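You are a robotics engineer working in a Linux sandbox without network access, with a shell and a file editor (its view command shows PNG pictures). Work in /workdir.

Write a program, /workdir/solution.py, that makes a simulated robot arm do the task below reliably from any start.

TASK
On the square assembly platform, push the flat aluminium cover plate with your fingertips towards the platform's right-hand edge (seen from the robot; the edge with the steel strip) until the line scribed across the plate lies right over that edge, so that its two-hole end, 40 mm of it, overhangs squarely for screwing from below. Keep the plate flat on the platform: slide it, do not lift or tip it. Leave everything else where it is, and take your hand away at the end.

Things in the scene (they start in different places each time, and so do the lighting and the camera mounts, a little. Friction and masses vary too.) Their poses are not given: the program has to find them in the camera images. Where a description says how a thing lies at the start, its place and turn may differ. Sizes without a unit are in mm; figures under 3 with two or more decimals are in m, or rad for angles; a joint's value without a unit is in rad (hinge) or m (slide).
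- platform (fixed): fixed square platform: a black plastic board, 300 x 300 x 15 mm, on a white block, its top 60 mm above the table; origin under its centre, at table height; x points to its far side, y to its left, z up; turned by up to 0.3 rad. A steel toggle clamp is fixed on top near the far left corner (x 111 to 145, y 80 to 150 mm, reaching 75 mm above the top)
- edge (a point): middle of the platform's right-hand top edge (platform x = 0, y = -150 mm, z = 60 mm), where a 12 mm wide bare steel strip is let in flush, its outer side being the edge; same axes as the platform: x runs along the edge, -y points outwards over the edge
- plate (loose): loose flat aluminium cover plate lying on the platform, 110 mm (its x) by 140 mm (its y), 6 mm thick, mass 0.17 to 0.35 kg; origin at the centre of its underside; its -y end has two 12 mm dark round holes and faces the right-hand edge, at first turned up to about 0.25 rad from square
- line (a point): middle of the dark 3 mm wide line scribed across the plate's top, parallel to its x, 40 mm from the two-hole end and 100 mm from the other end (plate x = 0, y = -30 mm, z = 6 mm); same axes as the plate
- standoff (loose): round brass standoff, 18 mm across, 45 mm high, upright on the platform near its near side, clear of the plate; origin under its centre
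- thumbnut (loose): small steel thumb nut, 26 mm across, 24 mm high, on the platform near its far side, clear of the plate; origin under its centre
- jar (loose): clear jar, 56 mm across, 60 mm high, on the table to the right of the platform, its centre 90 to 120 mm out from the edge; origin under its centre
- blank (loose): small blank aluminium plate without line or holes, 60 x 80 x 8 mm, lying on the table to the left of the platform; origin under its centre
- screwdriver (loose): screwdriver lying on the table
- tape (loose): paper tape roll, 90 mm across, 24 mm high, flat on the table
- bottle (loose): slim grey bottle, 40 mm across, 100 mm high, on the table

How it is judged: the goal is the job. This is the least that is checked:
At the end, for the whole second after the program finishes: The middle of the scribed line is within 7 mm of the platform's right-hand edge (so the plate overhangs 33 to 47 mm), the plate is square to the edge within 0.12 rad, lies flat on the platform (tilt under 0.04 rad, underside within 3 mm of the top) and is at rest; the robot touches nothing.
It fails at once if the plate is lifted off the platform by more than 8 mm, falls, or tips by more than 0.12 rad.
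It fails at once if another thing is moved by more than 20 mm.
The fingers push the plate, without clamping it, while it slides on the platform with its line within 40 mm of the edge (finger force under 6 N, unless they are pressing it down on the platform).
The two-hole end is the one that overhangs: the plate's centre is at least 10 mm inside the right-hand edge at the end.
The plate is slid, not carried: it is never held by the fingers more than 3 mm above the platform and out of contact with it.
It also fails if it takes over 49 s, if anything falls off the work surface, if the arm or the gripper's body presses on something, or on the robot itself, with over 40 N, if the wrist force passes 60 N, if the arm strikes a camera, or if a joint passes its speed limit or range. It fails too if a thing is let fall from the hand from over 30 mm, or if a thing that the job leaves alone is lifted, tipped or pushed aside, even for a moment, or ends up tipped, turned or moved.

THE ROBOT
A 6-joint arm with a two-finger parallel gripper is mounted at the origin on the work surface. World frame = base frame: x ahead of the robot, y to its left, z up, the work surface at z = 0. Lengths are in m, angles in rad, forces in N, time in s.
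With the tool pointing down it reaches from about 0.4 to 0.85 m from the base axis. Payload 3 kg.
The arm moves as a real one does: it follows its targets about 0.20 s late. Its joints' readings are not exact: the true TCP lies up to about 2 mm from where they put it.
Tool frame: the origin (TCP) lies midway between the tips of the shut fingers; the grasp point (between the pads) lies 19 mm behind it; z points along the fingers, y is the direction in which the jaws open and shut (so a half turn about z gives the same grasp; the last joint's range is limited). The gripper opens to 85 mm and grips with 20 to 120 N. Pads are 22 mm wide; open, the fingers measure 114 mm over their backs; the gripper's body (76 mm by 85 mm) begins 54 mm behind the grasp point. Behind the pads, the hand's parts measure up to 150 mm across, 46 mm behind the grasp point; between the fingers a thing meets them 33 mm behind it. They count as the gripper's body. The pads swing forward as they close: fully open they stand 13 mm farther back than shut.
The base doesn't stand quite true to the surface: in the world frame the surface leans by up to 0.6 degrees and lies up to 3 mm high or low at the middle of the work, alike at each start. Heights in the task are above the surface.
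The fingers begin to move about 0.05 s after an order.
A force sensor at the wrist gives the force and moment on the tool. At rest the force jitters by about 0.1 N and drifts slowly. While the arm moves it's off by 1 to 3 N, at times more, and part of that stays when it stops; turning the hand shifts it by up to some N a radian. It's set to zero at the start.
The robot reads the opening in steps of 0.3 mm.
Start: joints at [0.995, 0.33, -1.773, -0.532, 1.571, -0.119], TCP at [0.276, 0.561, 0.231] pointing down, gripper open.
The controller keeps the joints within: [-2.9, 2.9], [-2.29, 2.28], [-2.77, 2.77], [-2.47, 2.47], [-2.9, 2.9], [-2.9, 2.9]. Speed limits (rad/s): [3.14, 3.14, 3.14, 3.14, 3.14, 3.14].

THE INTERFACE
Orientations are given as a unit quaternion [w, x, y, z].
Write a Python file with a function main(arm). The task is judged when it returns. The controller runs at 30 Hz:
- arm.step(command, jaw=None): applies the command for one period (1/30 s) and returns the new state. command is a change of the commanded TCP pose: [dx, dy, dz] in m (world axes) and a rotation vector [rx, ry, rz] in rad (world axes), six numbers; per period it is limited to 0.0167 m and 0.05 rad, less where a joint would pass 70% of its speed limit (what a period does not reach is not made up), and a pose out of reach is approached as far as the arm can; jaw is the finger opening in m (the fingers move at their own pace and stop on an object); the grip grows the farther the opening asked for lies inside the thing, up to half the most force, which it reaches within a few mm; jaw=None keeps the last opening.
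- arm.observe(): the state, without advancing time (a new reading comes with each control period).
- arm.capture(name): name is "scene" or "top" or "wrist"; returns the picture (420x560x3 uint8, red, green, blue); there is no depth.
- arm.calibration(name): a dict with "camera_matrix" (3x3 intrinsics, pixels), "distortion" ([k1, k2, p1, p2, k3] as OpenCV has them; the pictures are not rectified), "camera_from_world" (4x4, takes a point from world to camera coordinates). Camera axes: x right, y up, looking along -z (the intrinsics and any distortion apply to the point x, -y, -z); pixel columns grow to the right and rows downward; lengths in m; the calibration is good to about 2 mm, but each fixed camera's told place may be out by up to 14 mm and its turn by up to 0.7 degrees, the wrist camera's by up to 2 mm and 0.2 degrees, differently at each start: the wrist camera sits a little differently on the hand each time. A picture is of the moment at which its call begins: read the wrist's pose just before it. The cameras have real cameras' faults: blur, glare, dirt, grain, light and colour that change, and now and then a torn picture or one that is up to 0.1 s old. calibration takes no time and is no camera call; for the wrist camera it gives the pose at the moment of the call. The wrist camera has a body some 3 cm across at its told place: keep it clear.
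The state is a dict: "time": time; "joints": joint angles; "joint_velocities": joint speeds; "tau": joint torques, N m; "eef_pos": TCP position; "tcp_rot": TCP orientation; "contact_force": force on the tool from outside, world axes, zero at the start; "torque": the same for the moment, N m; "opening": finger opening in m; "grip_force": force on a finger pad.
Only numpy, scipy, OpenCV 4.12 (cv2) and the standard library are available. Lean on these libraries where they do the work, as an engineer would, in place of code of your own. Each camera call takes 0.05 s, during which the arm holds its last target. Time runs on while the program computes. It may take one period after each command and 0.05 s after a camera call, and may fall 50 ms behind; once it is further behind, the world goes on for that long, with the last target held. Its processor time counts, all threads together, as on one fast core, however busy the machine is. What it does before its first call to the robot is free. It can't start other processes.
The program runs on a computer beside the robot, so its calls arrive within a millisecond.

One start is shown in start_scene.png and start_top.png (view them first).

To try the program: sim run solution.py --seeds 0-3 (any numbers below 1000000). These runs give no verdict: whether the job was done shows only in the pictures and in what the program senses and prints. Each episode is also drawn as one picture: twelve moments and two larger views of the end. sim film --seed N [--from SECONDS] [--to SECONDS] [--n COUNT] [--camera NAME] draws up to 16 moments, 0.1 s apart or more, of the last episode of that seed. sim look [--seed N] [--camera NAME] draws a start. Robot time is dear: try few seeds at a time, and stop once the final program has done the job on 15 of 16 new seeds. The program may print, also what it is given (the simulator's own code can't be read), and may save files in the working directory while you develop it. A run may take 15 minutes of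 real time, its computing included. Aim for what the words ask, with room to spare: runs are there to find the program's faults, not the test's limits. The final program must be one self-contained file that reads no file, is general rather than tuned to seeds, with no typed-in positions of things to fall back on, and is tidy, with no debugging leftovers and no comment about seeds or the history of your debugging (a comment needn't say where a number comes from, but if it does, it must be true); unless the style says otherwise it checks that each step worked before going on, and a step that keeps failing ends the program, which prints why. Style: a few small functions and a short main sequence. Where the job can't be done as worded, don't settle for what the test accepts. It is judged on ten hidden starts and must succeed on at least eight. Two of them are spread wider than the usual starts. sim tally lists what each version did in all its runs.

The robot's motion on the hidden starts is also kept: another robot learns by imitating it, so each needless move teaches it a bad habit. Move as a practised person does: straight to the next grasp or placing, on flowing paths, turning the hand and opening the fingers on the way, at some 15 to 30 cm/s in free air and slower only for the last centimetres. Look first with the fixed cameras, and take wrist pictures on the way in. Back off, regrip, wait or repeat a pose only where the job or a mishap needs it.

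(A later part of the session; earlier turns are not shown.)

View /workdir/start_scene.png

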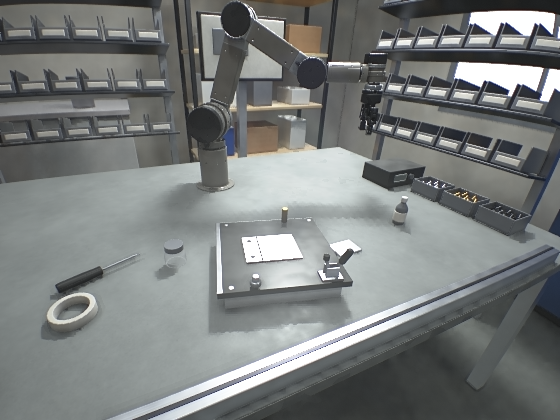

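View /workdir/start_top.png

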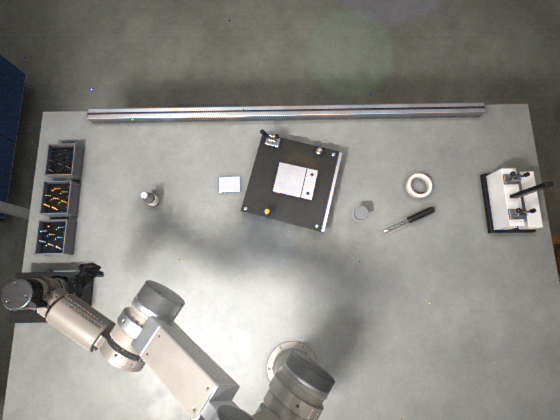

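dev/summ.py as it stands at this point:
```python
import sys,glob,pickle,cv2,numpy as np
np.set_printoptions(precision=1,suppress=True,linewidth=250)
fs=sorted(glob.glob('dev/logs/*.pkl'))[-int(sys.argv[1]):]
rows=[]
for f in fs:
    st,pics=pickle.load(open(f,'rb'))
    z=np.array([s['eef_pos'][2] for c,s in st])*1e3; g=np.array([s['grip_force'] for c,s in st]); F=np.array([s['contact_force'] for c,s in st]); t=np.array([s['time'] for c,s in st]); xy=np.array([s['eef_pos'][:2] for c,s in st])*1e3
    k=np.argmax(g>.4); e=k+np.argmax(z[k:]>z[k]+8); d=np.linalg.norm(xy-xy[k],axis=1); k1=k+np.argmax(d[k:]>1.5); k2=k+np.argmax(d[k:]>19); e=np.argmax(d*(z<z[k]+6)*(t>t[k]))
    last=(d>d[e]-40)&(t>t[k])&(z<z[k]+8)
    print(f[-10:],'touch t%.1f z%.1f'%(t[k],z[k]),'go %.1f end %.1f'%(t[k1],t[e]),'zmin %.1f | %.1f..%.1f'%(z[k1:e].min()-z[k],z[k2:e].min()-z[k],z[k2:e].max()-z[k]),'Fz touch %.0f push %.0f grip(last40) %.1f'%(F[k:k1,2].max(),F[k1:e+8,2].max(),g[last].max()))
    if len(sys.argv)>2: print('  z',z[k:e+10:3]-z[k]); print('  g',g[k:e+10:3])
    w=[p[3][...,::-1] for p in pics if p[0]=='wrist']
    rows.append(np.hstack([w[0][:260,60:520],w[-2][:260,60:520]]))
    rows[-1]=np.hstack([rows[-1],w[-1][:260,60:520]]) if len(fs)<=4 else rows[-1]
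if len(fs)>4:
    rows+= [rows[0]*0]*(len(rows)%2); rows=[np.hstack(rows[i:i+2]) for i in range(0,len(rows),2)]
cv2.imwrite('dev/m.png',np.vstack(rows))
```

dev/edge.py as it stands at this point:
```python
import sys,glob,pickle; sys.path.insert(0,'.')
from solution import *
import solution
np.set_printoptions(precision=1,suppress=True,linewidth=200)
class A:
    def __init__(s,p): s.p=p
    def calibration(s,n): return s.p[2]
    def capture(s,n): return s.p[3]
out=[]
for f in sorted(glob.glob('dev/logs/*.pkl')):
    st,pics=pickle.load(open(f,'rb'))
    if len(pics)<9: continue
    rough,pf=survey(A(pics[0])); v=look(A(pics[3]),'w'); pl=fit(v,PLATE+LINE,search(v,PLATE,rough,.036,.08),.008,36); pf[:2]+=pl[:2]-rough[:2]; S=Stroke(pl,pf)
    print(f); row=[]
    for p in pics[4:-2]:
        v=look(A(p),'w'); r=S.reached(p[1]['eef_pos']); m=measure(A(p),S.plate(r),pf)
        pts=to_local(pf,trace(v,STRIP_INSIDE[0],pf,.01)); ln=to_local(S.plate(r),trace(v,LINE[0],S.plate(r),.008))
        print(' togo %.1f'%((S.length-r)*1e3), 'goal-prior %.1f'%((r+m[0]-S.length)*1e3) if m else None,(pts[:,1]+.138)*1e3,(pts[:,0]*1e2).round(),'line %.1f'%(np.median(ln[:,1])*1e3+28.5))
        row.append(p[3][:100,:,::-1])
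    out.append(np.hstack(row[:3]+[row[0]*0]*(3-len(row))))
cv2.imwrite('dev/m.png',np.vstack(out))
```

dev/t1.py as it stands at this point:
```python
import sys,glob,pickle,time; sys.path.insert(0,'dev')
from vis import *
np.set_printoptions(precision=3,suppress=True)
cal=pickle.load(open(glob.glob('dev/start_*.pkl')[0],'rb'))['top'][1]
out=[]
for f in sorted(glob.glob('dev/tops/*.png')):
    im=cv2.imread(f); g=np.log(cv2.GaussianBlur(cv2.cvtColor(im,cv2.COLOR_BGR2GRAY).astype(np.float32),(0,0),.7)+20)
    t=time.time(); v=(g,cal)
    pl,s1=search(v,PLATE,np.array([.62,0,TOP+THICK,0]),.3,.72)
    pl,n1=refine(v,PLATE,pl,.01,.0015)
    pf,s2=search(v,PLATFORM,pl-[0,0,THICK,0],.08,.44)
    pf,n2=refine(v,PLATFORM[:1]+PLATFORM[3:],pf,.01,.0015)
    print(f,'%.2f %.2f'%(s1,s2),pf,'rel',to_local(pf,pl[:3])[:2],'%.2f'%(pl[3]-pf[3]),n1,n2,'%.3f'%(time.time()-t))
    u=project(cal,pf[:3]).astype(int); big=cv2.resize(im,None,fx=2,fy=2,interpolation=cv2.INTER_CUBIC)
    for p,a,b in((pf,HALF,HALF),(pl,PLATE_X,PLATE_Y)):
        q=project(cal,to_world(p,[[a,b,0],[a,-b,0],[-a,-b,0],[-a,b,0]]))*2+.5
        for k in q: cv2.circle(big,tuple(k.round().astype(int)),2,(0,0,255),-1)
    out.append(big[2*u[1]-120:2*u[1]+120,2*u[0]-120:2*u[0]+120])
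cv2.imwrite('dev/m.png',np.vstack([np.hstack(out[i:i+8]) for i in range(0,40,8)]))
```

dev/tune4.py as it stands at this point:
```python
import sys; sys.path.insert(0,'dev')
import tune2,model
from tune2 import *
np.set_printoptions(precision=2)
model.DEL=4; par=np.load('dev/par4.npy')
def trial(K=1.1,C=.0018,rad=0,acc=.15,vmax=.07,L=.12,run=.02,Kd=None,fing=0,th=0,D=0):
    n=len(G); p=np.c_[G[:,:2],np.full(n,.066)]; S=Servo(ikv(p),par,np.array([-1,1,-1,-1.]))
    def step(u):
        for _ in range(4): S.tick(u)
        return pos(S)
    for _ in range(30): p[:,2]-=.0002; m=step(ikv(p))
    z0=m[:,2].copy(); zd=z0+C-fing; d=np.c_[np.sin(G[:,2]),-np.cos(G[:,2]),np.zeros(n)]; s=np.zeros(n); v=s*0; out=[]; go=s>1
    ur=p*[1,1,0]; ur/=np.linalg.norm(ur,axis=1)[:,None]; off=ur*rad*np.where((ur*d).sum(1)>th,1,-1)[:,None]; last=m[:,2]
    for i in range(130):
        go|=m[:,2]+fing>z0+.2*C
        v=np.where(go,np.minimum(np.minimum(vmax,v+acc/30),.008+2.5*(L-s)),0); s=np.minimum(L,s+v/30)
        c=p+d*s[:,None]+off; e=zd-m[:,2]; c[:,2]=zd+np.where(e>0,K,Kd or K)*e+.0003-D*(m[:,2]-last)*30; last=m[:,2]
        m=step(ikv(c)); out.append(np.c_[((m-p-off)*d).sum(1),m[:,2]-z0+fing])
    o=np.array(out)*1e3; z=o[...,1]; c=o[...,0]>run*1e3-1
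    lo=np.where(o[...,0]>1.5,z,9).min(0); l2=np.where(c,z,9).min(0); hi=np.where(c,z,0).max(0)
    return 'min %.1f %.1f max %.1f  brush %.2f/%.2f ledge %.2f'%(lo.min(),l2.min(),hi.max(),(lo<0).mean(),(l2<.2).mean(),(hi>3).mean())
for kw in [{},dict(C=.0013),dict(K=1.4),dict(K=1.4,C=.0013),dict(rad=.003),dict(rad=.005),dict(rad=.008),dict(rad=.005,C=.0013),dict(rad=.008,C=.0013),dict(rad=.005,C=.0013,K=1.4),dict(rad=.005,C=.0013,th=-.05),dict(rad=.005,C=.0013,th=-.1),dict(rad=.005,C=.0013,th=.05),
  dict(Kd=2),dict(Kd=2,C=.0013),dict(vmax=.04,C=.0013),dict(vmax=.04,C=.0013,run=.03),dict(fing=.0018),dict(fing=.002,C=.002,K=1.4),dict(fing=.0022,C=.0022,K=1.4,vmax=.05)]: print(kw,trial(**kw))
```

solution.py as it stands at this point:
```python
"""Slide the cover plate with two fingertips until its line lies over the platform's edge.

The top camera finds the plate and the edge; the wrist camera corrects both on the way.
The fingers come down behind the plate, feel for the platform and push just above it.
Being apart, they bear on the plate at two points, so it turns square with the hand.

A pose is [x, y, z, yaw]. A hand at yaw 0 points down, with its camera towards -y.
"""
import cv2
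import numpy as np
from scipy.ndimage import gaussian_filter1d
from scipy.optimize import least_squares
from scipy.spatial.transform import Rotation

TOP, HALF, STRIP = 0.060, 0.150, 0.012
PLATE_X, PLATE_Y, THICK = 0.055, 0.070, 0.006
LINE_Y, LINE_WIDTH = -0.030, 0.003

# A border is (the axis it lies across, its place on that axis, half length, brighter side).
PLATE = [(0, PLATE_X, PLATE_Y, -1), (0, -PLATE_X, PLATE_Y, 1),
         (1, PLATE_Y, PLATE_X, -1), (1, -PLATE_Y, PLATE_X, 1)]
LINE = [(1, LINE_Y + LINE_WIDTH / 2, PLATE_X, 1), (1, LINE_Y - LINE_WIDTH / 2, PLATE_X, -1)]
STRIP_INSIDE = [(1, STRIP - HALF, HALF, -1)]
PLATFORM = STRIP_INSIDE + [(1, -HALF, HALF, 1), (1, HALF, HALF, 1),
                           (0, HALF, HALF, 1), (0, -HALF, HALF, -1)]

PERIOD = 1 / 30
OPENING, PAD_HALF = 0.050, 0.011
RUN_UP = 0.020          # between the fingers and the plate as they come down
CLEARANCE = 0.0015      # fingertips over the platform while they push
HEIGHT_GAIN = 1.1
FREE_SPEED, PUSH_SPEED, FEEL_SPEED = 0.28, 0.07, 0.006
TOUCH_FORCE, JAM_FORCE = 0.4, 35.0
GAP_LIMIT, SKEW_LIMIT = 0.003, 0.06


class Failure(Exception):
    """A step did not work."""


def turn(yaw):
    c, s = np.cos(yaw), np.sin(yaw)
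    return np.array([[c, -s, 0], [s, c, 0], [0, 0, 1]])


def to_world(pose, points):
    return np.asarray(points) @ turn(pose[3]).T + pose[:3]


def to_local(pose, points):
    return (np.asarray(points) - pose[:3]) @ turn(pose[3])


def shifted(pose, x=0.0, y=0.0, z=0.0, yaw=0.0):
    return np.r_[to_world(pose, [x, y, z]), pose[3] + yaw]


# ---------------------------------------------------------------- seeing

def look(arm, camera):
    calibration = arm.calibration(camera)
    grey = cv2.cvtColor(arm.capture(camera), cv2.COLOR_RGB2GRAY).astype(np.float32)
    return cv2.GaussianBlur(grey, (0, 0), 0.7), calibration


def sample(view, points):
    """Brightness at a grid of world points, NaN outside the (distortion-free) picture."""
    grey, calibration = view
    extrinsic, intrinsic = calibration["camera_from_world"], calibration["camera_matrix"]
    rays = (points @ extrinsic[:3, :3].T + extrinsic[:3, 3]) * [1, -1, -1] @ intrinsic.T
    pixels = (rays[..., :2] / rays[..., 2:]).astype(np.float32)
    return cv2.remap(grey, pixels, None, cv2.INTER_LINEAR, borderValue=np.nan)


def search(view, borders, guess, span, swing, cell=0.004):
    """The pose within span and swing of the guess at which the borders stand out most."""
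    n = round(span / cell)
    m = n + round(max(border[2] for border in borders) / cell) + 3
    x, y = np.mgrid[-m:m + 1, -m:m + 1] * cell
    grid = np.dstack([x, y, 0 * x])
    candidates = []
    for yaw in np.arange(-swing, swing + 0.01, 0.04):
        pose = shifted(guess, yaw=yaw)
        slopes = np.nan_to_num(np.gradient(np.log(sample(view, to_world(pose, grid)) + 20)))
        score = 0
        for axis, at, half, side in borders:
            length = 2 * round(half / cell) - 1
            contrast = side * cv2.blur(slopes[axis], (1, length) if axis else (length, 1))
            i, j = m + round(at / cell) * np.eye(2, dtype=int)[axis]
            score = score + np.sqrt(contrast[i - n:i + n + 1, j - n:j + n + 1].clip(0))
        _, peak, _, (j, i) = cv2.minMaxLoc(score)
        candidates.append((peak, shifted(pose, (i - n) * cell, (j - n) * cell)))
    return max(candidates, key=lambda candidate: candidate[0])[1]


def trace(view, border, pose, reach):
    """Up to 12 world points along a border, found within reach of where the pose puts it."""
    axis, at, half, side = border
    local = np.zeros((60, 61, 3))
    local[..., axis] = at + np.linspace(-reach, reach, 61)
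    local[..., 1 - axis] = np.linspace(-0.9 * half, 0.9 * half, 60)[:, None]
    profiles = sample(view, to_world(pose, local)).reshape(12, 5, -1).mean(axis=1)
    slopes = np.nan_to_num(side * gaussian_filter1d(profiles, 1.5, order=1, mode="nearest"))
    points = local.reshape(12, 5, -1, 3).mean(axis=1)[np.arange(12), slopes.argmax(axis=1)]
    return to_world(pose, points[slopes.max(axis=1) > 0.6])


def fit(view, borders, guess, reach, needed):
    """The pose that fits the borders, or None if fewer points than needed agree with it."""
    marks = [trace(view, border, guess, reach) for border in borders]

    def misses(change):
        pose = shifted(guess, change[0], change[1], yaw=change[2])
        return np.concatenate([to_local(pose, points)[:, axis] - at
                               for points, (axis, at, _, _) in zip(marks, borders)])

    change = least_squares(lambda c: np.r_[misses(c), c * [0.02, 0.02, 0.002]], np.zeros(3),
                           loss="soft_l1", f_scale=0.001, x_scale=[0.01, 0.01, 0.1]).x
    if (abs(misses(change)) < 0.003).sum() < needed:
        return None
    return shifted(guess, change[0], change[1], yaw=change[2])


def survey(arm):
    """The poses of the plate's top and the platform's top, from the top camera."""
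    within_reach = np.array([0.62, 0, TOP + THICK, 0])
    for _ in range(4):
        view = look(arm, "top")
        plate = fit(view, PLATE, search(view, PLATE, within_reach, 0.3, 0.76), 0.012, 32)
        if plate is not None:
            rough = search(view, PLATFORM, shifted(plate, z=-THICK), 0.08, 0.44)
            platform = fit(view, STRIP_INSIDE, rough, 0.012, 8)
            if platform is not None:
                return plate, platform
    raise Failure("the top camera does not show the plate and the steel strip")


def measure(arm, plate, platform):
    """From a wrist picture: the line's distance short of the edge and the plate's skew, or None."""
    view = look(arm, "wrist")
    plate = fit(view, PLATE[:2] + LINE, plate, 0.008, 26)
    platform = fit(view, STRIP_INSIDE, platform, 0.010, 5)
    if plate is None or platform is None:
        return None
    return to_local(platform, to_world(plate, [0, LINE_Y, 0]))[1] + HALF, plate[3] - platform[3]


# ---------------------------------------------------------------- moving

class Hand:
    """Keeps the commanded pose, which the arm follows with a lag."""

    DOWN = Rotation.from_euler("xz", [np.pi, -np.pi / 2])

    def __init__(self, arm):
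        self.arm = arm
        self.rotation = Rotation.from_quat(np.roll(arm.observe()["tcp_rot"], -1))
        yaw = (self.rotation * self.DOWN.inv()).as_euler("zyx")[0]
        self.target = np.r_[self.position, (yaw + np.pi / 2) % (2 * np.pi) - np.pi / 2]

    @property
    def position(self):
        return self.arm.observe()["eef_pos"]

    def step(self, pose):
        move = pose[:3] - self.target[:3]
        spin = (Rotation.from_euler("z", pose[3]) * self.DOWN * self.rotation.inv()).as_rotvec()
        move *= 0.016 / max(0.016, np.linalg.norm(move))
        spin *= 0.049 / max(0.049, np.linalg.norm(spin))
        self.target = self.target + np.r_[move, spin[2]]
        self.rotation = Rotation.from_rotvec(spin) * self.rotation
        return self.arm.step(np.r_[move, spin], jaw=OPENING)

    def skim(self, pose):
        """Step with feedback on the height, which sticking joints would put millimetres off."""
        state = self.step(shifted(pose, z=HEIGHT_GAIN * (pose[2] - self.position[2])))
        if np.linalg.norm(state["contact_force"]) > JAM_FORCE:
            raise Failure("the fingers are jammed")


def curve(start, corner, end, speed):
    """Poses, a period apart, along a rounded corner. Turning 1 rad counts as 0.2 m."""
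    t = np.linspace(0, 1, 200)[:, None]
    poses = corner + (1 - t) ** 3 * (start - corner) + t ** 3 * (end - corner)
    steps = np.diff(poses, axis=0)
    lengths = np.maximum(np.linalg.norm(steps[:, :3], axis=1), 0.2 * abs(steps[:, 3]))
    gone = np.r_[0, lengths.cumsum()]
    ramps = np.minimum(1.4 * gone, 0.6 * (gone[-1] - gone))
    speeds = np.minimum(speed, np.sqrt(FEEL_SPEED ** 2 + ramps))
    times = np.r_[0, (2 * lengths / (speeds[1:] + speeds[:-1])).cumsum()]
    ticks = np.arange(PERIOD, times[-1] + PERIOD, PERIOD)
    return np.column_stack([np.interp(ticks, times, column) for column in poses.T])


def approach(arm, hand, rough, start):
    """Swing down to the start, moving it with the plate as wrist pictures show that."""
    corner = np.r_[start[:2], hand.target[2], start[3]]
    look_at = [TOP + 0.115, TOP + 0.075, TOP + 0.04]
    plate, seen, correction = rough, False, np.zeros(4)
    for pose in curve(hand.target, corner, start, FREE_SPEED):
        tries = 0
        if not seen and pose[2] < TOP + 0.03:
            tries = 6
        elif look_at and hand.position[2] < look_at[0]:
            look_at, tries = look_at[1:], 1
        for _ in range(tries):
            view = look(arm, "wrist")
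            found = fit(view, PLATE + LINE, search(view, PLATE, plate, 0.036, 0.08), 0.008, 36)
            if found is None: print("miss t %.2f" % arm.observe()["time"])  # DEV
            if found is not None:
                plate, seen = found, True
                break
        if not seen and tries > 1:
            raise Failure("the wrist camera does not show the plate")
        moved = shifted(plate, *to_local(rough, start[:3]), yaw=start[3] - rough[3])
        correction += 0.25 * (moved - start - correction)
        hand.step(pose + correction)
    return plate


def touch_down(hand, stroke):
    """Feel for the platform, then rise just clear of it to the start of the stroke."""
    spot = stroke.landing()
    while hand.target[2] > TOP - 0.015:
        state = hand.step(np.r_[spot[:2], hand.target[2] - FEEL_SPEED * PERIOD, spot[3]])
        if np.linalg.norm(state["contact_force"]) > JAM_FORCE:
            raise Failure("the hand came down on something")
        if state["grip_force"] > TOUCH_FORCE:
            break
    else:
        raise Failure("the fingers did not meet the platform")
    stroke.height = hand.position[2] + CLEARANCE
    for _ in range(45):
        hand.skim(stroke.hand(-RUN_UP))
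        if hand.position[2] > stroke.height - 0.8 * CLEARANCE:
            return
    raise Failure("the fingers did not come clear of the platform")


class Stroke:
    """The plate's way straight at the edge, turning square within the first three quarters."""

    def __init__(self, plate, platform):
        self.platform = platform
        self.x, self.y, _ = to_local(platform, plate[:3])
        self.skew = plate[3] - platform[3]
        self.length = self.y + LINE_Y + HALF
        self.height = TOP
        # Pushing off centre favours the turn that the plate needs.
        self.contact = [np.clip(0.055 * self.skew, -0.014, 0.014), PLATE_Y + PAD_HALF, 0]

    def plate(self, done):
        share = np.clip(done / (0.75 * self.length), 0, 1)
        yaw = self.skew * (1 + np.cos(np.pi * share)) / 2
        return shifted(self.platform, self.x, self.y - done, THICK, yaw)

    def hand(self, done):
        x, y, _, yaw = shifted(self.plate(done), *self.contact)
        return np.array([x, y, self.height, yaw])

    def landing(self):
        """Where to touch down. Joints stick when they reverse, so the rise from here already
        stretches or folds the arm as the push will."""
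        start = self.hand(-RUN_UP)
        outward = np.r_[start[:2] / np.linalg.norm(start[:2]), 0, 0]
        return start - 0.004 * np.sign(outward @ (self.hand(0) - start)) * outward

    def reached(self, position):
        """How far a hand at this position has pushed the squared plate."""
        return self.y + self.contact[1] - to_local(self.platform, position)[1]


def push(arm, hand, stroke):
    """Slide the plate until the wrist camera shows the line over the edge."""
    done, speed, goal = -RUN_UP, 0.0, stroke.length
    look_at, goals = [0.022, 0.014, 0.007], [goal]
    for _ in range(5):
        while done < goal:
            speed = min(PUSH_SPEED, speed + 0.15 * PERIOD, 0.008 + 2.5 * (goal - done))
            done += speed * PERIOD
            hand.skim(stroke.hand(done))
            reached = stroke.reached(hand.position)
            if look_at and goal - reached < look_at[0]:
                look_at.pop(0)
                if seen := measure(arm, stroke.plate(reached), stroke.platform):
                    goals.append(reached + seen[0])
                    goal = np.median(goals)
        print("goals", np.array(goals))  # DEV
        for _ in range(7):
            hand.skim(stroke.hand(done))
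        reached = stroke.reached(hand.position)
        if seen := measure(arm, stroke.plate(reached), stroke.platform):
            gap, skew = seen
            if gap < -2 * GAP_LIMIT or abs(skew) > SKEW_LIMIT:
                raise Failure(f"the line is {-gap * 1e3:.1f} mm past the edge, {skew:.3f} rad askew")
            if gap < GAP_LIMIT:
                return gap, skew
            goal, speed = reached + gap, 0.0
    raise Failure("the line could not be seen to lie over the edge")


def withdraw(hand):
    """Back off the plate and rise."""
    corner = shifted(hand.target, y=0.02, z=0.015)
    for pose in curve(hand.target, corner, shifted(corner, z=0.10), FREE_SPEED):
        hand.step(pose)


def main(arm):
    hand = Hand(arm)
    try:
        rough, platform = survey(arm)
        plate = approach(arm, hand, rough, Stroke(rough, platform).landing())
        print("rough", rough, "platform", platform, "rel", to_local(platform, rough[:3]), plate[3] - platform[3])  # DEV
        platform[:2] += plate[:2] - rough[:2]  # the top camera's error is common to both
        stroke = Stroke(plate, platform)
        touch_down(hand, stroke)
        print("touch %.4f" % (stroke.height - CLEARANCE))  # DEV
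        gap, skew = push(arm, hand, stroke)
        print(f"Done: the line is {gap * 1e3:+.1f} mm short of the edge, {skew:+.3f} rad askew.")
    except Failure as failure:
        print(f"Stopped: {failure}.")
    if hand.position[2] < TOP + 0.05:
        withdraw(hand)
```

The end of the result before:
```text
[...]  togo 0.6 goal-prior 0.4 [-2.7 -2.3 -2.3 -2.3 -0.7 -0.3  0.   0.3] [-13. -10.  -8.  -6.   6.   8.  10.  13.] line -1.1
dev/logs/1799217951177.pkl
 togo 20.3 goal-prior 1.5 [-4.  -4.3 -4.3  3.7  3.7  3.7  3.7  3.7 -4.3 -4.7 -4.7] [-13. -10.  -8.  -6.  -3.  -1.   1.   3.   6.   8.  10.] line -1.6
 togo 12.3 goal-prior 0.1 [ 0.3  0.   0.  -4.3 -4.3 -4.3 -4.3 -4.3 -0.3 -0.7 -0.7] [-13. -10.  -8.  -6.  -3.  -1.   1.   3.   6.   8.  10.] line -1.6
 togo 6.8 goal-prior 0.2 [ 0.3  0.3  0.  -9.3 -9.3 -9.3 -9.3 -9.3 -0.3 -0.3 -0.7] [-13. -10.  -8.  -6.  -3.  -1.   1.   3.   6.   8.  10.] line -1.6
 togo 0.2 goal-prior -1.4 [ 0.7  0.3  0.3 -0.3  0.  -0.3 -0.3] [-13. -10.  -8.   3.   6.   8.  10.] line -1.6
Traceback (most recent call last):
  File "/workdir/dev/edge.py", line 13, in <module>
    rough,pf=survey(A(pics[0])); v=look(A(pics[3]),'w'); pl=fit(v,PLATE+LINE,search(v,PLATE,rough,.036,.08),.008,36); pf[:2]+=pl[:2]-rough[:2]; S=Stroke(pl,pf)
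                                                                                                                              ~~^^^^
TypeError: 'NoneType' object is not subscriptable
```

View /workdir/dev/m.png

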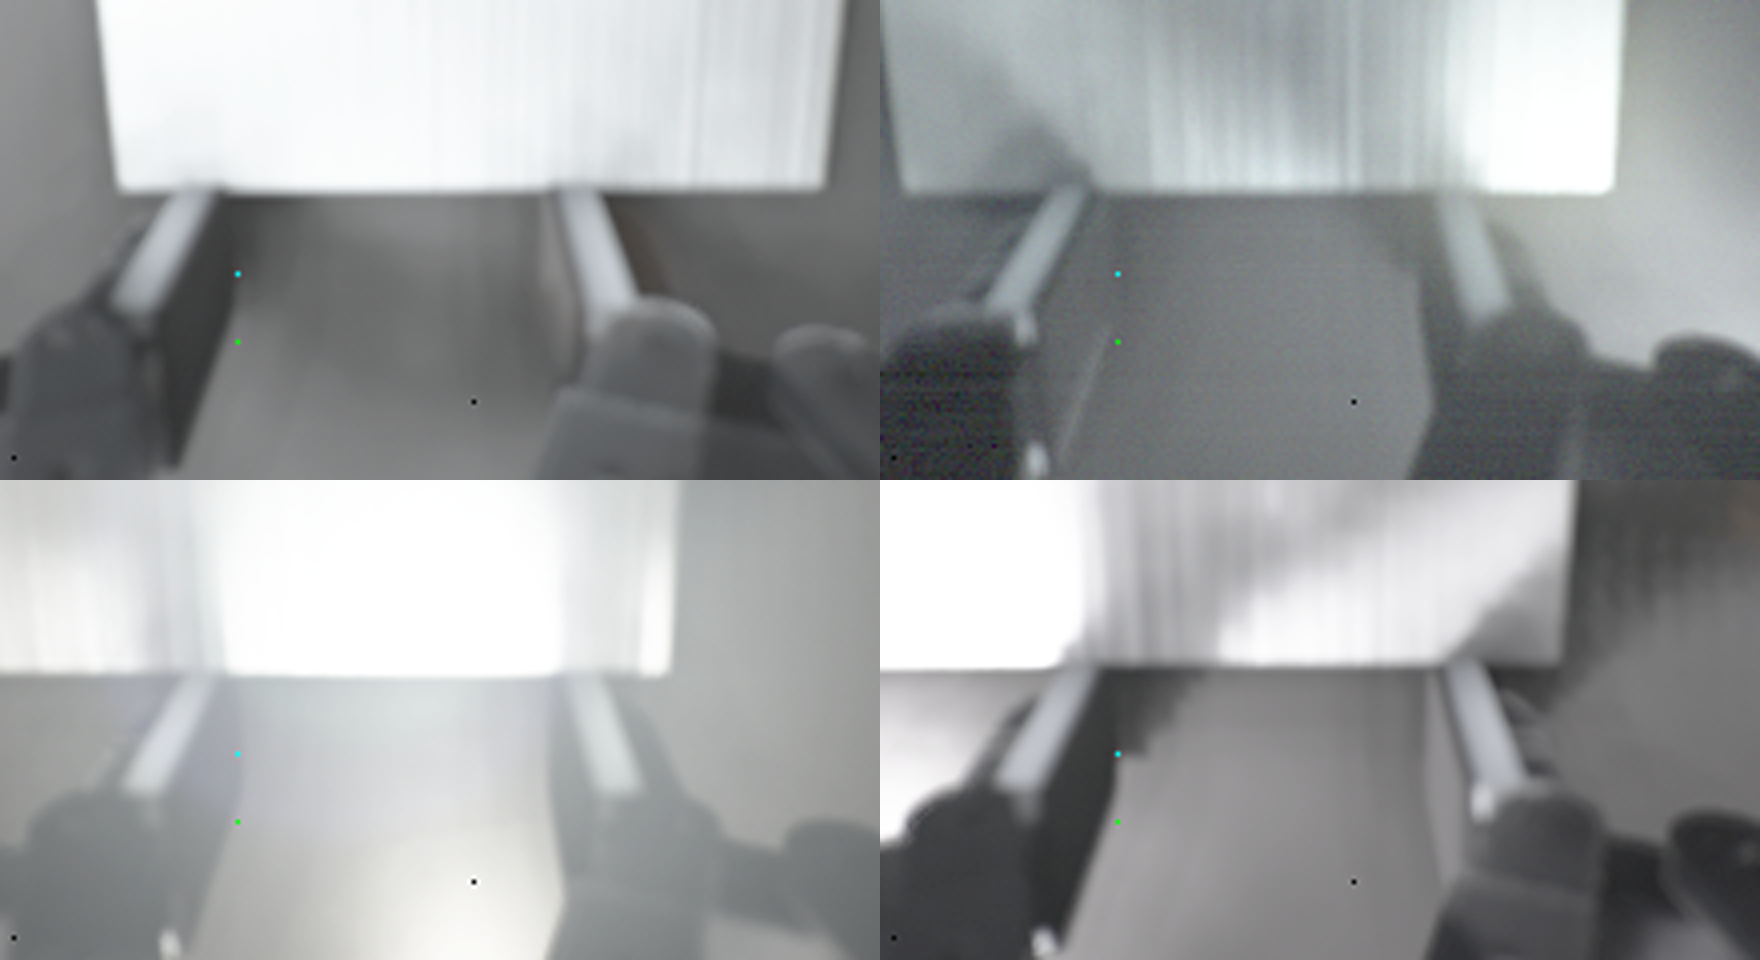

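```bash
cd /workdir; python - <<'E'
s=open('solution.py').read()
a=s.index("    def landing"); b=s.index("    def reached"); s=s[:a]+s[b:]
s=s.replace("stroke.landing()","stroke.hand(-RUN_UP)").replace(".landing())",".hand(-RUN_UP))").replace("CLEARANCE = 0.0015 ","CLEARANCE = 0.0018 ")
s=s.replace("Feel for the platform, then rise just clear of it to the start of the stroke.","Feel for the platform at the start of the stroke, then rise just clear of it.")
s=s.replace("HEIGHT_GAIN = 1.1\n","HEIGHT_GAIN = 1.1\nBREAK_AWAY = 0.003      # extra lift that frees the fingertips from the platform\n")
s=s.replace("TOUCH_FORCE, JAM_FORCE = 0.4, 35.0","TOUCH_FORCE, PRESS_FORCE, JAM_FORCE = 0.4, 2.0, 40.0")
s=s.replace('''        state = self.step(shifted(pose, z=HEIGHT_GAIN * (pose[2] - self.position[2])))
''','''        lift = HEIGHT_GAIN * (pose[2] - self.position[2])
        if self.pressing and lift > 0.001:
            lift += BREAK_AWAY
        state = self.step(shifted(pose, z=lift))
''')
s=s.replace('''    def step(self, pose):''','''    @property
    def pressing(self):
        return self.arm.observe()["grip_force"] > PRESS_FORCE

    def step(self, pose):''')
s=s.replace('''            hand.skim(stroke.hand(done))
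            reached = stroke.reached(hand.position)
            if look_at''','''            hand.skim(stroke.hand(done))
            if hand.pressing:  # a fingertip has caught on the plate: carry on at that height
                stroke.height = np.clip(hand.position[2] + 0.0003, stroke.height, ceiling)
            reached = stroke.reached(hand.position)
            if look_at''')
s=s.replace("    look_at, goals = [0.022, 0.014, 0.007], [goal]\n","    look_at, goals = [0.016, 0.010, 0.005], [goal]\n    ceiling = stroke.height + 0.002\n")
s=s.replace('''def fit(view, borders, guess, reach, needed):
    """The pose that fits the borders, or None if fewer points than needed agree with it."""
    marks = [trace(view, border, guess, reach) for border in borders]
''','''def fit(view, borders, guess, reach, needed, plate=None):
    """The pose that fits the borders, or None if fewer points than needed agree with it.

    Points in line with the given plate, which may hide the borders, are left out.
    """
    marks = [trace(view, border, guess, reach) for border in borders]
    if plate is not None:
        marks = [points[abs(to_local(plate, points)[:, 0]) > PLATE_X + 0.012] for points in marks]
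''')
s=s.replace("platform = fit(view, STRIP_INSIDE, platform, 0.010, 5)","platform = fit(view, STRIP_INSIDE, platform, 0.008, 4, plate)")
s=s.replace("    platform = fit(view, STRIP_INSIDE, platform, 0.008, 4, plate)\n    if plate is None or platform is None:","    platform = None if plate is None else fit(view, STRIP_INSIDE, platform, 0.008, 4, plate)\n    if platform is None:")
open('solution.py','w').write(s)
E
cat > dev/edge.py <<'E'
import sys,glob,pickle; sys.path.insert(0,'.')
from solution import *
np.set_printoptions(precision=1,suppress=True,linewidth=200)
class A:
    def __init__(s,p): s.p=p
    def calibration(s,n): return s.p[2]
    def capture(s,n): return s.p[3]
for f in sorted(glob.glob('dev/logs/*.pkl'))[-int(sys.argv[1]):]:
    st,pics=pickle.load(open(f,'rb'))
    if len(pics)<5: continue
    rough,pf=survey(A(pics[0])); pl=rough; print(f)
    for p in pics[1:4]:
        v=look(A(p),'w'); g=search(v,PLATE,rough,.036,.08); q=fit(v,PLATE+LINE,g,.008,36)
        r=fit(v,PLATE+LINE,g,.008,0)
        print('  z %.3f'%p[1]['eef_pos'][2],(g-rough)*1e3,(r-rough)*1e3,q is not None,[int((abs(to_local(r,trace(v,b,g,.008))[:,b[0]]-b[1])<.003).sum()) for b in PLATE+LINE])
        if q is not None: pl=q
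    pf[:2]+=pl[:2]-rough[:2]; S=Stroke(pl,pf)
    for p in pics[4:-2]:
        r=S.reached(p[1]['eef_pos']); m=measure(A(p),S.plate(r),pf)
        print('  togo %.1f'%((S.length-r)*1e3), 'goal-prior %.1f skew %.3f'%((r+m[0]-S.length)*1e3,m[1]) if m else None)
E
python dev/edge.py 20
```

```text
dev/logs/1799217739210.pkl
  z 0.172 [-11.8   2.2   0.    0. ] [-11.2   1.2   0.    4.2] True [11, 12, 12, 0, 12, 12]
  z 0.133 [-8.6 -2.5  0.   0. ] [-9.2  1.9  0.  -3.1] True [10, 11, 12, 0, 12, 12]
  z 0.099 [-12.5  -1.8   0.    0. ] [-11.4   1.2   0.    4.1] True [9, 9, 12, 0, 12, 12]
  togo 20.5 goal-prior 1.9 skew -0.004
  togo 13.3 goal-prior -0.6 skew -0.000
  togo 6.6 goal-prior 1.4 skew -0.003
  togo 0.1 goal-prior -0.6 skew -0.003
dev/logs/1799217950541.pkl
  z 0.171 [11.  -4.9  0.   0. ] [11.5 -2.5  0.   5.6] True [10, 11, 12, 0, 12, 12]
  z 0.130 [11.  -4.9  0.   0. ] [11.4 -2.4  0.   6.3] True [10, 10, 12, 0, 12, 12]
  z 0.099 [11.1 -4.5  0.  40. ] [11.2 -2.4  0.   6.1] True [9, 9, 12, 0, 12, 12]
  togo 20.7 goal-prior 0.5 skew -0.013
  togo 15.0 goal-prior 0.4 skew -0.011
  togo 6.9 goal-prior 0.3 skew -0.010
  togo 0.6 goal-prior 0.3 skew -0.010
dev/logs/1799217951177.pkl
  z 0.170 [-3.1  8.4  0.   0. ] [ -2.7   7.4   0.  -12.3] True [11, 12, 12, 0, 12, 12]
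  z 0.133 [-3.1  8.4  0.   0. ] [ -2.9   7.5   0.  -11.9] True [11, 11, 12, 0, 12, 12]
  z 0.096 [ -2.7   8.5   0.  -40. ] [-3.2  7.4  0.  -9.8] True [9, 10, 12, 0, 12, 12]
  togo 20.3 goal-prior 3.0 skew -0.000
  togo 12.3 goal-prior -1.2 skew 0.002
  togo 6.8 goal-prior -1.3 skew 0.004
  togo 0.2 goal-prior -1.4 skew 0.003
dev/logs/1799217952201.pkl
  z 0.174 [-14.3  -1.7   0.    0. ] [-14.6  -2.1   0.   -4.8] True [10, 11, 12, 0, 12, 12]
  z 0.133 [-14.3  -1.7   0.    0. ] [-14.5  -2.    0.   -3.5] True [10, 10, 12, 0, 12, 12]
  z 0.099 [ 5.5 37.6  0.   0. ] [ 4.2 35.1  0.  -2. ] False [9, 9, 2, 12, 0, 0]
  togo 21.0 goal-prior 0.9 skew 0.001
  togo 15.2 goal-prior 1.0 skew 0.002
  togo 6.3 goal-prior 0.8 skew 0.002
  togo 0.2 goal-prior 0.7 skew 0.003
dev/logs/1799217952364.pkl
  z 0.172 [ 12.2 -17.7   0.    0. ] [ 12.2 -18.4   0.    9.1] True [8, 9, 12, 0, 12, 7]
  z 0.134 [ 12.2 -17.7   0.    0. ] [ 12.1 -18.7   0.    1.4] True [9, 9, 12, 0, 12, 12]
  z 0.097 [ 14.  -25.5   0.    0. ] [ 12.3 -19.1   0.   -2.1] True [8, 8, 12, 0, 12, 12]
  togo 20.9 goal-prior 1.3 skew 0.011
  togo 13.9 goal-prior 1.1 skew 0.009
  togo 6.5 goal-prior 1.2 skew 0.013
  togo -0.6 goal-prior 1.0 skew 0.011
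dev/logs/1799218042283.pkl
  z 0.171 [  9.5 -18.1   0.    0. ] [  9.5 -15.9   0.    7.6] True [9, 9, 12, 0, 12, 12]
  z 0.132 [  9.5 -18.1   0.    0. ] [  9.2 -15.8   0.    8.3] True [9, 9, 12, 0, 12, 12]
  z 0.099 [-4. 28.  0.  0.] [-2.8 23.7  0.   3.6] False [9, 9, 3, 12, 0, 0]
dev/logs/1799218043254.pkl
  z 0.172 [ 12.2 -17.7   0.    0. ] [ 12.3 -18.3   0.   10.4] True [8, 9, 12, 0, 12, 6]
  z 0.133 [ 12.2 -17.7   0.    0. ] [ 12.1 -18.6   0.    2.4] True [9, 9, 12, 0, 12, 12]
  z 0.100 [ 2.5 25.2  0.   0. ] [ 2.9 21.7  0.  -3.1] False [9, 9, 0, 12, 0, 0]
dev/logs/1799218044497.pkl
  z 0.172 [6.5 6.2 0.  0. ] [ 7.   8.3  0.  -4. ] True [11, 11, 12, 0, 12, 12]
  z 0.133 [6.5 6.2 0.  0. ] [ 6.8  8.3  0.  -4.8] True [11, 11, 12, 0, 12, 12]
  z 0.096 [6.5 6.2 0.  0. ] [ 6.7  8.4  0.  -4.7] True [9, 9, 12, 0, 12, 12]
dev/logs/1799218045587.pkl
  z 0.174 [-1.9  3.5  0.   0. ] [-2.1  2.6  0.   6.5] True [11, 12, 12, 0, 12, 12]
  z 0.134 [-2.1  3.4  0.  40. ] [-2.   2.8  0.   5.2] True [11, 11, 12, 0, 12, 12]
  z 0.097 [-2.1  3.4  0.  40. ] [-1.9  2.9  0.   8.2] True [10, 9, 12, 0, 12, 12]
  togo 20.2 goal-prior 3.6 skew 0.026
  togo 14.4 goal-prior 3.6 skew 0.018
  togo 6.3 goal-prior 3.5 skew 0.015
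  togo -0.9 goal-prior 3.3 skew 0.015
```

```bash
cd /workdir; python - <<'E'
s=open('solution.py').read()
s=s.replace('''PLATE = [(0, PLATE_X, PLATE_Y, -1), (0, -PLATE_X, PLATE_Y, 1),
         (1, PLATE_Y, PLATE_X, -1), (1, -PLATE_Y, PLATE_X, 1)]
''','''PLATE_REAR = [(0, PLATE_X, PLATE_Y, -1), (0, -PLATE_X, PLATE_Y, 1), (1, PLATE_Y, PLATE_X, -1)]
PLATE = PLATE_REAR + [(1, -PLATE_Y, PLATE_X, 1)]
''')
a=s.index("def fit("); b=s.index("def survey")
s=s[:a]+'''def fit(view, borders, guess, reach, plate=None):
    """The pose that fits the borders, or None if one of them is not clearly seen.

    Points in line with the given plate, which may hide the borders, are left out.
    """
    marks = [trace(view, border, guess, reach) for border in borders]
    if plate is not None:
        marks = [points[abs(to_local(plate, points)[:, 0]) > PLATE_X + 0.012] for points in marks]

    def misses(change):
        pose = shifted(guess, change[0], change[1], yaw=change[2])
        return [to_local(pose, points)[:, axis] - at
                for points, (axis, at, _, _) in zip(marks, borders)]

    # The last three residuals hold whatever the borders leave free at the guess.
    change = least_squares(lambda c: np.concatenate(misses(c) + [c * [0.02, 0.02, 0.002]]),
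                           np.zeros(3), loss="soft_l1", f_scale=0.001, x_scale=[1, 1, 10]).x
    for miss in misses(change):
        if (abs(miss) < 0.003).sum() < max(4, 0.55 * len(miss)):
            return None
    return shifted(guess, change[0], change[1], yaw=change[2])


'''+s[b:]
s=s.replace(", 0.012, 32)",", 0.012)").replace(", 0.012, 8)",", 0.012)").replace("fit(view, PLATE[:2] + LINE, plate, 0.008, 26)","fit(view, LINE, plate, 0.008)").replace("0.008, 4, plate)","0.008, plate)")
s=s.replace("fit(view, PLATE + LINE, search(view, PLATE, plate, 0.036, 0.08), 0.008, 36)","fit(view, PLATE_REAR, search(view, PLATE_REAR, plate, 0.04, 0.08), 0.008)")
open('solution.py','w').write(s)
s=open('dev/edge.py').read()
a=s.index("        v=look"); b=s.index("        if q is")
s=s[:a]+"        v=look(A(p),'w'); q=fit(v,PLATE_REAR,search(v,PLATE_REAR,rough,.04,.08),.008); print('  z %.3f'%p[1]['eef_pos'][2],q is not None and (q-rough)*1e3)\n"+s[b:]
open('dev/edge.py','w').write(s)
E
python dev/edge.py 20
cat > dev/t2.py <<'E'
import sys,glob,pickle; sys.path.insert(0,'.')
from solution import *
np.set_printoptions(precision=3,suppress=True)
cal=pickle.load(open(glob.glob('dev/start_*.pkl')[0],'rb'))['top'][1]
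class A:
    def __init__(s,p): s.p=p
    def calibration(s,n): return cal
    def capture(s,n): return s.p
for f in sorted(glob.glob('dev/tops/*.png')):
    try: pl,pf=survey(A(cv2.imread(f)[...,::-1].copy())); print(f[-7:-4],to_local(pf,pl[:3])[:2],'%.2f %.2f'%(pf[3],pl[3]-pf[3]),end=' | ')
    except Failure as e: print(f,e)
E
python dev/t2.py
```

```bash
cd /workdir; cat solution.py dev/wrap.py > dev/run.py;  sim run dev/run.py --seeds 0,1,126,135 | grep -v "drawn\|pkl\|printed"; python dev/summ.py 4 v
```

```text
dev/logs/1799217739210.pkl
  z 0.172 [-10.9   2.7   0.    3.7]
  z 0.133 [-9.5  0.4  0.  -3.5]
  z 0.099 [-11.2   2.4   0.   -0.1]
  togo 19.2 goal-prior 3.1 skew -0.004
  togo 12.1 goal-prior 0.8 skew -0.004
  togo 5.3 goal-prior 2.7 skew -0.005
  togo -1.2 goal-prior 0.7 skew -0.005
dev/logs/1799217950541.pkl
  z 0.171 [11.7 -2.1  0.   5.1]
  z 0.130 [11.5 -2.1  0.   6.3]
  z 0.099 [11.3 -2.   0.   5.7]
  togo 20.3 goal-prior 0.8 skew -0.012
  togo 14.6 goal-prior 0.8 skew -0.009
  togo 6.5 goal-prior 0.7 skew -0.009
  togo 0.2 goal-prior 0.7 skew -0.009
dev/logs/1799217951177.pkl
  z 0.170 [-2.5  8.9  0.  -7.7]
  z 0.133 [-2.7  9.1  0.  -5.6]
  z 0.096 [-2.9  9.2  0.  -3.3]
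  togo 18.5 goal-prior 4.8 skew -0.000
  togo 10.5 goal-prior 0.6 skew 0.003
  togo 5.0 goal-prior 0.5 skew 0.004
  togo -1.6 goal-prior 0.4 skew 0.004
dev/logs/1799217952201.pkl
  z 0.174 [-14.2  -1.3   0.   -6.3]
  z 0.133 [-14.1  -1.1   0.   -5.4]
  z 0.099 [-14.1  -1.    0.   -6.7]
  togo 19.9 goal-prior 2.0 skew 0.001
  togo 14.1 goal-prior 2.1 skew 0.002
  togo 5.3 goal-prior 1.8 skew 0.002
  togo -0.9 goal-prior 1.8 skew 0.003
dev/logs/1799217952364.pkl
  z 0.172 [ 11.9 -17.6   0.   -2.1]
  z 0.134 [ 11.8 -17.5   0.   -0.9]
  z 0.097 [ 12.8 -21.6   0.   -4.5]
  togo 23.5 goal-prior -1.2 skew 0.010
  togo 16.4 goal-prior -1.5 skew 0.008
  togo 9.1 goal-prior -1.5 skew 0.012
  togo 1.9 goal-prior -1.6 skew 0.012
dev/logs/1799218042283.pkl
  z 0.171 [  9.  -14.3   0.    5.4]
  z 0.132 [  8.6 -14.1   0.    5.2]
  z 0.099 [  9.1 -16.2   0.    2.6]
dev/logs/1799218043254.pkl
  z 0.172 [ 11.9 -17.6   0.   -1.3]
  z 0.133 [ 11.9 -17.5   0.   -0.4]
  z 0.100 [ 11.7 -17.4   0.   -0.4]
dev/logs/1799218044497.pkl
  z 0.172 [ 6.7  9.3  0.  -5.1]
  z 0.133 [ 6.6  9.1  0.  -5.9]
  z 0.096 [ 6.4  9.3  0.  -5.7]
dev/logs/1799218045587.pkl
  z 0.174 [-2.8  3.9  0.   7.4]
  z 0.134 [-2.7  4.   0.   5.9]
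  z 0.097 [-2.7  4.1  0.   7.7]
  togo 18.8 goal-prior 5.0 skew 0.026
  togo 13.0 goal-prior 5.0 skew 0.017
  togo 4.9 goal-prior 4.8 skew 0.016
  togo -2.3 goal-prior 4.9 skew 0.015
100 [ 0.008 -0.012] -0.29 0.22 | 101 [-0.008  0.013] 0.01 -0.07 | 102 [ 0.012 -0.022] -0.12 0.03 | 103 [ 0.008 -0.042] 0.19 0.08 | 104 [-0.008  0.   ] -0.26 -0.05 | 105 [ 0.036 -0.035] -0.07 0.04 | 106 [ 0.017 -0.043] -0.10 -0.15 | 107 [-0.008 -0.047] 0.12 0.25 | dev/tops/108.png the top camera does not show the plate and the steel strip
109 [-0.    -0.036] -0.01 -0.00 | 110 [-0.008  0.006] -0.04 0.10 | 111 [ 0.004 -0.044] 0.08 0.24 | 112 [-0.016 -0.018] -0.37 -0.12 | 113 [-0.012  0.012] -0.03 -0.17 | 114 [ 0.    -0.007] 0.08 0.01 | 115 [-0.02 -0.04] 0.18 -0.05 | 116 [-0.004 -0.009] 0.26 0.05 | 117 [-0.    -0.031] -0.08 -0.05 | 118 [-0.003 -0.048] -0.18 0.22 | 119 [ 0.005 -0.048] -0.24 -0.22 | 120 [-0.004 -0.015] 0.08 -0.06 | 121 [-0. -0.] 0.05 -0.07 | 122 [ 0.012 -0.02 ] -0.18 -0.21 | 123 [-0.008 -0.   ] -0.17 -0.12 | 124 [0.004 0.012] 0.12 0.05 | 125 [-0.016  0.   ] -0.20 0.18 | 126 [-0.013 -0.046] 0.28 0.22 | 127 [ 0.032 -0.012] 0.26 0.16 | 128 [-0.02  -0.014] -0.09 0.18 | 129 [0.004 0.002] 0.23 -0.06 | 130 [ 0.012 -0.024] -0.10 0.01 | 131 [-0.02   0.013] -0.38 0.04 | 132 [ 0.012 -0.012] 0.24 0.22 | 133 [-0.004 -0.037] -0.11 0.19 | 134 [-0.008  0.001] 0.15 0.08 | 135 [-0.008 -0.04 ] 0.29 0.00 | 136 [ 0.008 -0.016] -0.10 -0.15 | 137 [ 0.036 -0.02 ] 0.06 -0.06 | 138 [ 0.012 -0.014] 0.26 -0.17 | 139 [ 0.019 -0.046] -0.31 -0.14 |
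```

```text
seed 0: ran (10.24 s, 0.11 s of it while the program computed)
  peaks (forces smoothed over 0.04 s; joint_speed as a share of its limit): {'wrist_N': 13.28, 'joint_speed': 0.33}
    rough [ 0.6837  0.1061  0.066  -0.1824] platform [ 0.6729  0.0982  0.06   -0.3002] rel [0.008  0.0107 0.006 ] 0.11470848421209587
    touch 0.0571
    goals [0.1307 0.1316 0.1316 0.1315]
    Done: the line is +0.3 mm short of the edge, -0.004 rad askew.
seed 1: ran (9.27 s, 0.11 s of it while the program computed)
  peaks (forces smoothed over 0.04 s; joint_speed as a share of its limit): {'wrist_N': 14.49, 'joint_speed': 0.27}
    rough [0.5381 0.0009 0.066  0.2227] platform [0.5437 0.0263 0.06   0.2678] rel [-0.0121 -0.023   0.006 ] -0.049103625078431745
    touch 0.0585
    goals [0.097  0.0975 0.0973 0.0972]
    Done: the line is -0.5 mm short of the edge, +0.012 rad askew.
seed 126: ran (8.78 s, 0.12 s of it while the program computed)
  peaks (forces smoothed over 0.04 s; joint_speed as a share of its limit): {'wrist_N': 19.57, 'joint_speed': 0.3}
    rough [0.4762 0.0823 0.066  0.5012] platform [0.4399 0.1181 0.06   0.299 ] rel [ 0.0241 -0.0448  0.006 ] 0.21198939911243164
    touch 0.0588
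    goals [0.0752 0.0799 0.0801 0.0808]
    Done: the line is +0.6 mm short of the edge, +0.019 rad askew.
seed 135: ran (9.04 s, 0.11 s of it while the program computed)
  peaks (forces smoothed over 0.04 s; joint_speed as a share of its limit): {'wrist_N': 19.1, 'joint_speed': 0.31}
    rough [ 0.4861 -0.0239  0.066   0.297 ] platform [0.4862 0.0166 0.06   0.2969] rel [-0.012  -0.0387  0.006 ] -0.005262291376341599
    touch 0.0588
    goals [0.0813 0.0832 0.0832 0.0832]
    Done: the line is +0.2 mm short of the edge, +0.007 rad askew.
4 run
256993.pkl touch t3.5 z58.8 go 4.0 end 6.5 zmin 1.6 | 1.9..4.9 Fz touch 18 push 13 grip(last40) 4.5
  z [ 0.  -0.   1.8  2.2  2.2  2.2  1.8  1.9  1.8  1.9  1.9  3.7  3.5  3.4  3.4  3.5  3.6  3.7  4.   4.2  4.7  4.9  4.6  4.4  4.5  4.6  4.6  4.6  4.6  4.6 10.5 24.2]
  g [4.2 8.2 0.  0.  0.  0.  0.  0.  0.  0.6 0.4 0.3 3.2 3.3 4.1 2.9 1.8 1.2 0.4 0.3 0.3 0.3 2.2 4.2 3.4 2.8 2.5 2.4 2.4 0.6 0.  0. ]
258340.pkl touch t3.8 z58.8 go 4.3 end 6.6 zmin 1.9 | 1.9..2.9 Fz touch 16 push 1 grip(last40) 0.3
  z [ 0.  -0.   1.8  2.2  2.2  2.2  2.2  2.2  2.7  2.6  2.   1.9  2.   2.1  2.1  2.1  2.1  2.1  2.1  2.1  2.1  2.1  2.1  2.1  2.1  2.1  2.1  2.   1.3  5.4]
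  g [4.4 8.  0.  0.  0.  0.  0.  0.  0.  0.  0.2 0.2 0.2 0.2 0.3 0.3 0.3 0.3 0.3 0.3 0.3 0.3 0.3 0.3 0.3 0.3 0.3 0.2 0.  0. ]
259245.pkl touch t4.2 z57.1 go 4.7 end 7.9 zmin 0.4 | 1.8..2.2 Fz touch 10 push 2 grip(last40) 0.4
  z [ 0.  -0.   0.1  0.8  1.6  1.7  0.7  0.8  2.3  2.4  1.9  1.8  2.   2.1  2.1  2.1  2.1  2.1  2.1  2.1  2.1  2.1  2.1  2.1  2.1  2.1  2.1  2.1  2.1  2.1  2.1  2.1  2.1  2.1  2.1  2.2  3.9  7.6]
  g [2.6 4.9 0.3 0.  0.  0.  0.  0.  0.  0.  0.  0.4 0.2 0.2 0.3 0.3 0.3 0.3 0.4 0.4 0.4 0.4 0.4 0.4 0.4 0.3 0.3 0.3 0.4 0.4 0.4 0.4 0.4 0.4 0.4 0.1 0.  0. ]
260503.pkl touch t3.8 z58.5 go 4.3 end 6.9 zmin 1.8 | 1.8..5.4 Fz touch 12 push 14 grip(last40) 6.9
  z [ 0.  -0.   1.2  2.2  2.2  2.2  2.2  2.2  3.   3.1  2.5  2.5  1.8  1.9  2.3  3.   4.1  5.4  4.7  4.9  5.   4.9  4.9  4.9  4.9  4.9  4.9  4.9  4.9  4.9  4.6  6.8]
  g [0.6 5.8 0.  0.  0.  0.  0.  0.  0.  0.2 3.1 3.2 0.  0.3 0.3 0.2 0.3 0.4 6.3 4.  2.5 3.3 3.1 3.1 3.  3.  3.  3.  3.  3.1 4.5 0. ]
```

```bash
cd /workdir; python - <<'E'
s=open('dev/tune4.py').read()
s=s.replace("D=0):","D=0,C2=None,ramp=.02,skew=0):").replace("        c=p+d*s[:,None]+off;","        if C2 is not None: zd=z0+C+(C2-C)*np.clip(s/ramp,0,1)\n        lat=-.081*skew*(1-np.cos(np.pi*np.clip((s-.02)/.075,0,1)))/2\n        c=p+d*s[:,None]+off+lat[:,None]*np.c_[d[:,1],-d[:,0],d[:,2]];")
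s=s[:s.index("for kw in")]+'''
for kw in [{},dict(C2=.0012),dict(C2=.0008),dict(C2=.001,ramp=.01),dict(C2=.001,ramp=.03),dict(C=.0022,C2=.001),dict(C2=.001,vmax=.05),dict(C2=.001,vmax=.05,acc=.08),dict(C2=.0012,vmax=.05,K=1.3)]:
    print(kw)
    for sk in (-.2,0,.2): print('    ',sk,trial(skew=sk,**kw))
'''
open('dev/tune5.py','w').write(s)
E
python dev/tune5.py; python - <<'E'
import sys,glob,pickle; sys.path.insert(0,'.')
from solution import *
np.set_printoptions(precision=1,suppress=True,linewidth=200)
cal=pickle.load(open(glob.glob('dev/start_*.pkl')[0],'rb'))['top'][1]
for n in (108,126,105,118):
  v=(cv2.GaussianBlur(cv2.imread('dev/tops/%d.png'%n,0).astype(np.float32),(0,0),.7),cal)
  g=search(v,PLATE,np.array([.62,0,.066,0]),.3,.76); p=fit(v,PLATE,g,.012); print(n,p is not None)
  for b in PLATE: print((to_local(g,trace(v,b,g,.012))[:,b[0]]-b[1])*1e3)
  r=search(v,PLATFORM,shifted(g,z=-THICK),.08,.44); b=STRIP_INSIDE[0]; print('strip',(to_local(r,trace(v,b,r,.012))[:,b[0]]-b[1])*1e3)
E
```

```text
{}
     -0.2 min -1.2 -1.2 max 5.1  brush 0.03/0.03 ledge 0.43
     0 min 0.5 0.6 max 4.6  brush 0.00/0.00 ledge 0.45
     0.2 min -0.8 -0.8 max 5.5  brush 0.02/0.03 ledge 0.73
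{'C2': 0.0012}
     -0.2 min -1.7 -1.7 max 4.5  brush 0.21/0.27 ledge 0.19
     0 min -0.1 -0.1 max 3.4  brush 0.02/0.03 ledge 0.05
     0.2 min -1.4 -1.4 max 5.0  brush 0.09/0.12 ledge 0.30
{'C2': 0.0008}
     -0.2 min -2.7 -2.7 max 3.8  brush 0.48/0.37 ledge 0.11
     0 min -0.4 -0.4 max 3.0  brush 0.28/0.15 ledge 0.00
     0.2 min -1.8 -1.8 max 5.1  brush 0.40/0.32 ledge 0.17
{'C2': 0.001, 'ramp': 0.01}
     -0.2 min -2.5 -2.5 max 4.3  brush 0.80/0.34 ledge 0.17
     0 min -0.4 -0.2 max 3.7  brush 0.56/0.10 ledge 0.02
     0.2 min -1.6 -1.6 max 5.5  brush 0.56/0.25 ledge 0.21
{'C2': 0.001, 'ramp': 0.03}
     -0.2 min -2.0 -2.0 max 4.5  brush 0.26/0.27 ledge 0.15
     0 min -0.2 -0.2 max 3.2  brush 0.03/0.08 ledge 0.04
     0.2 min -1.6 -1.6 max 4.8  brush 0.15/0.19 ledge 0.27
{'C': 0.0022, 'C2': 0.001}
     -0.2 min -2.7 -2.7 max 4.3  brush 0.36/0.38 ledge 0.18
     0 min -0.5 -0.5 max 3.2  brush 0.10/0.19 ledge 0.01
     0.2 min -1.6 -1.6 max 5.3  brush 0.23/0.29 ledge 0.21
{'C2': 0.001, 'vmax': 0.05}
     -0.2 min -2.4 -2.4 max 4.5  brush 0.32/0.28 ledge 0.19
     0 min -0.1 -0.1 max 3.3  brush 0.06/0.03 ledge 0.02
     0.2 min -2.1 -2.1 max 4.6  brush 0.15/0.15 ledge 0.24
{'C2': 0.001, 'vmax': 0.05, 'acc': 0.08}
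     -0.2 min -2.6 -2.6 max 4.4  brush 0.26/0.28 ledge 0.20
     0 min -0.6 -0.6 max 3.7  brush 0.03/0.03 ledge 0.03
     0.2 min -2.1 -2.1 max 4.5  brush 0.10/0.14 ledge 0.26
{'C2': 0.0012, 'vmax': 0.05, 'K': 1.3}
     -0.2 min -2.1 -2.1 max 4.6  brush 0.25/0.26 ledge 0.20
     0 min -0.5 -0.5 max 3.4  brush 0.01/0.03 ledge 0.02
     0.2 min -1.8 -1.8 max 4.8  brush 0.05/0.11 ledge 0.22
108 False
[3.2 4.4 2.  2.4 3.6 4.4 4.8 5.6 6.  7.2 7.2 5.2]
[-2.  -1.2 -0.4  0.  -1.6 -1.2 -0.8 -0.  -1.2 -2.  -1.6 -0.4]
[2.8 2.4 2.4 2.  3.6 3.2 3.2 2.4 2.  4.4 4.  3.6]
[-2.  -2.8  0.  -0.8 -1.6 -2.4 -2.8 -3.6 -4.  -2.4 -2.8 -3.2]
strip [-11.2   3.2   1.6   0.8   1.2   1.2   0.8   0.4   0.4   0.8   0.   -0.4]
126 True
[2.8 2.8 2.4 2.  2.4 2.  2.4 1.6 2.  2.  1.2 1.2]
[ 0.  -0.  -0.   0.4  0.  -0.4 -0.4 -0.4 -0.8 -0.8 -0.8 -0.8]
[0.  0.4 0.4 0.4 0.4 0.8 0.8 1.2 0.8 1.2 1.2 1.6]
[-0.8 -1.6 -1.2 -1.2 -1.2 -1.2 -1.2 -0.8 -1.2 -0.4 -1.2 -0.8]
strip [3.2 2.8 2.8 2.4 2.4 2.4 2.4 2.4 2.4 2.4 2.  1.6]
105 True
[2.  1.6 1.6 1.6 1.6 1.6 1.2 1.2 1.2 1.2 1.2 0.8]
[-1.2 -1.2 -1.6 -1.6 -1.6 -1.6 -1.6 -2.  -2.  -2.  -2.  -2. ]
[2.  2.4 2.8 2.4 2.8 3.2 2.8 3.2 3.6 3.2 3.6 4. ]
[-2.  -1.6 -2.  -1.6 -2.4 -2.  -2.4 -2.  -1.6 -2.  -1.6 -2.4]
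strip [-1.2 -1.2 -0.8  0.4 -2.  -1.6 -0.8 -0.   0.4  1.2  2. ]
118 True
[-2.8 -2.  -1.2 -0.4  0.4 -2.4 -1.6 -1.2 -0.  -2.4 -2.4 -1.2]
[-2.8 -2.8 -2.  -1.2 -3.6 -3.2 -2.4 -2.  -4.  -3.2 -2.8 -3.6]
[-0.  -0.4 -0.4 -0.8 -1.2 -1.6 -1.6 -2.   0.4  0.  -0.  -0.4]
[-0.8 -1.6 -2.4 -2.8 -2.4 -0.8 -0.8 -1.6 -2.4 -2.   0.4 -0.4]
strip [3.6 3.6 3.2 3.2 2.8 2.8 2.  1.6 1.2 0.8 0.4 0. ]
```

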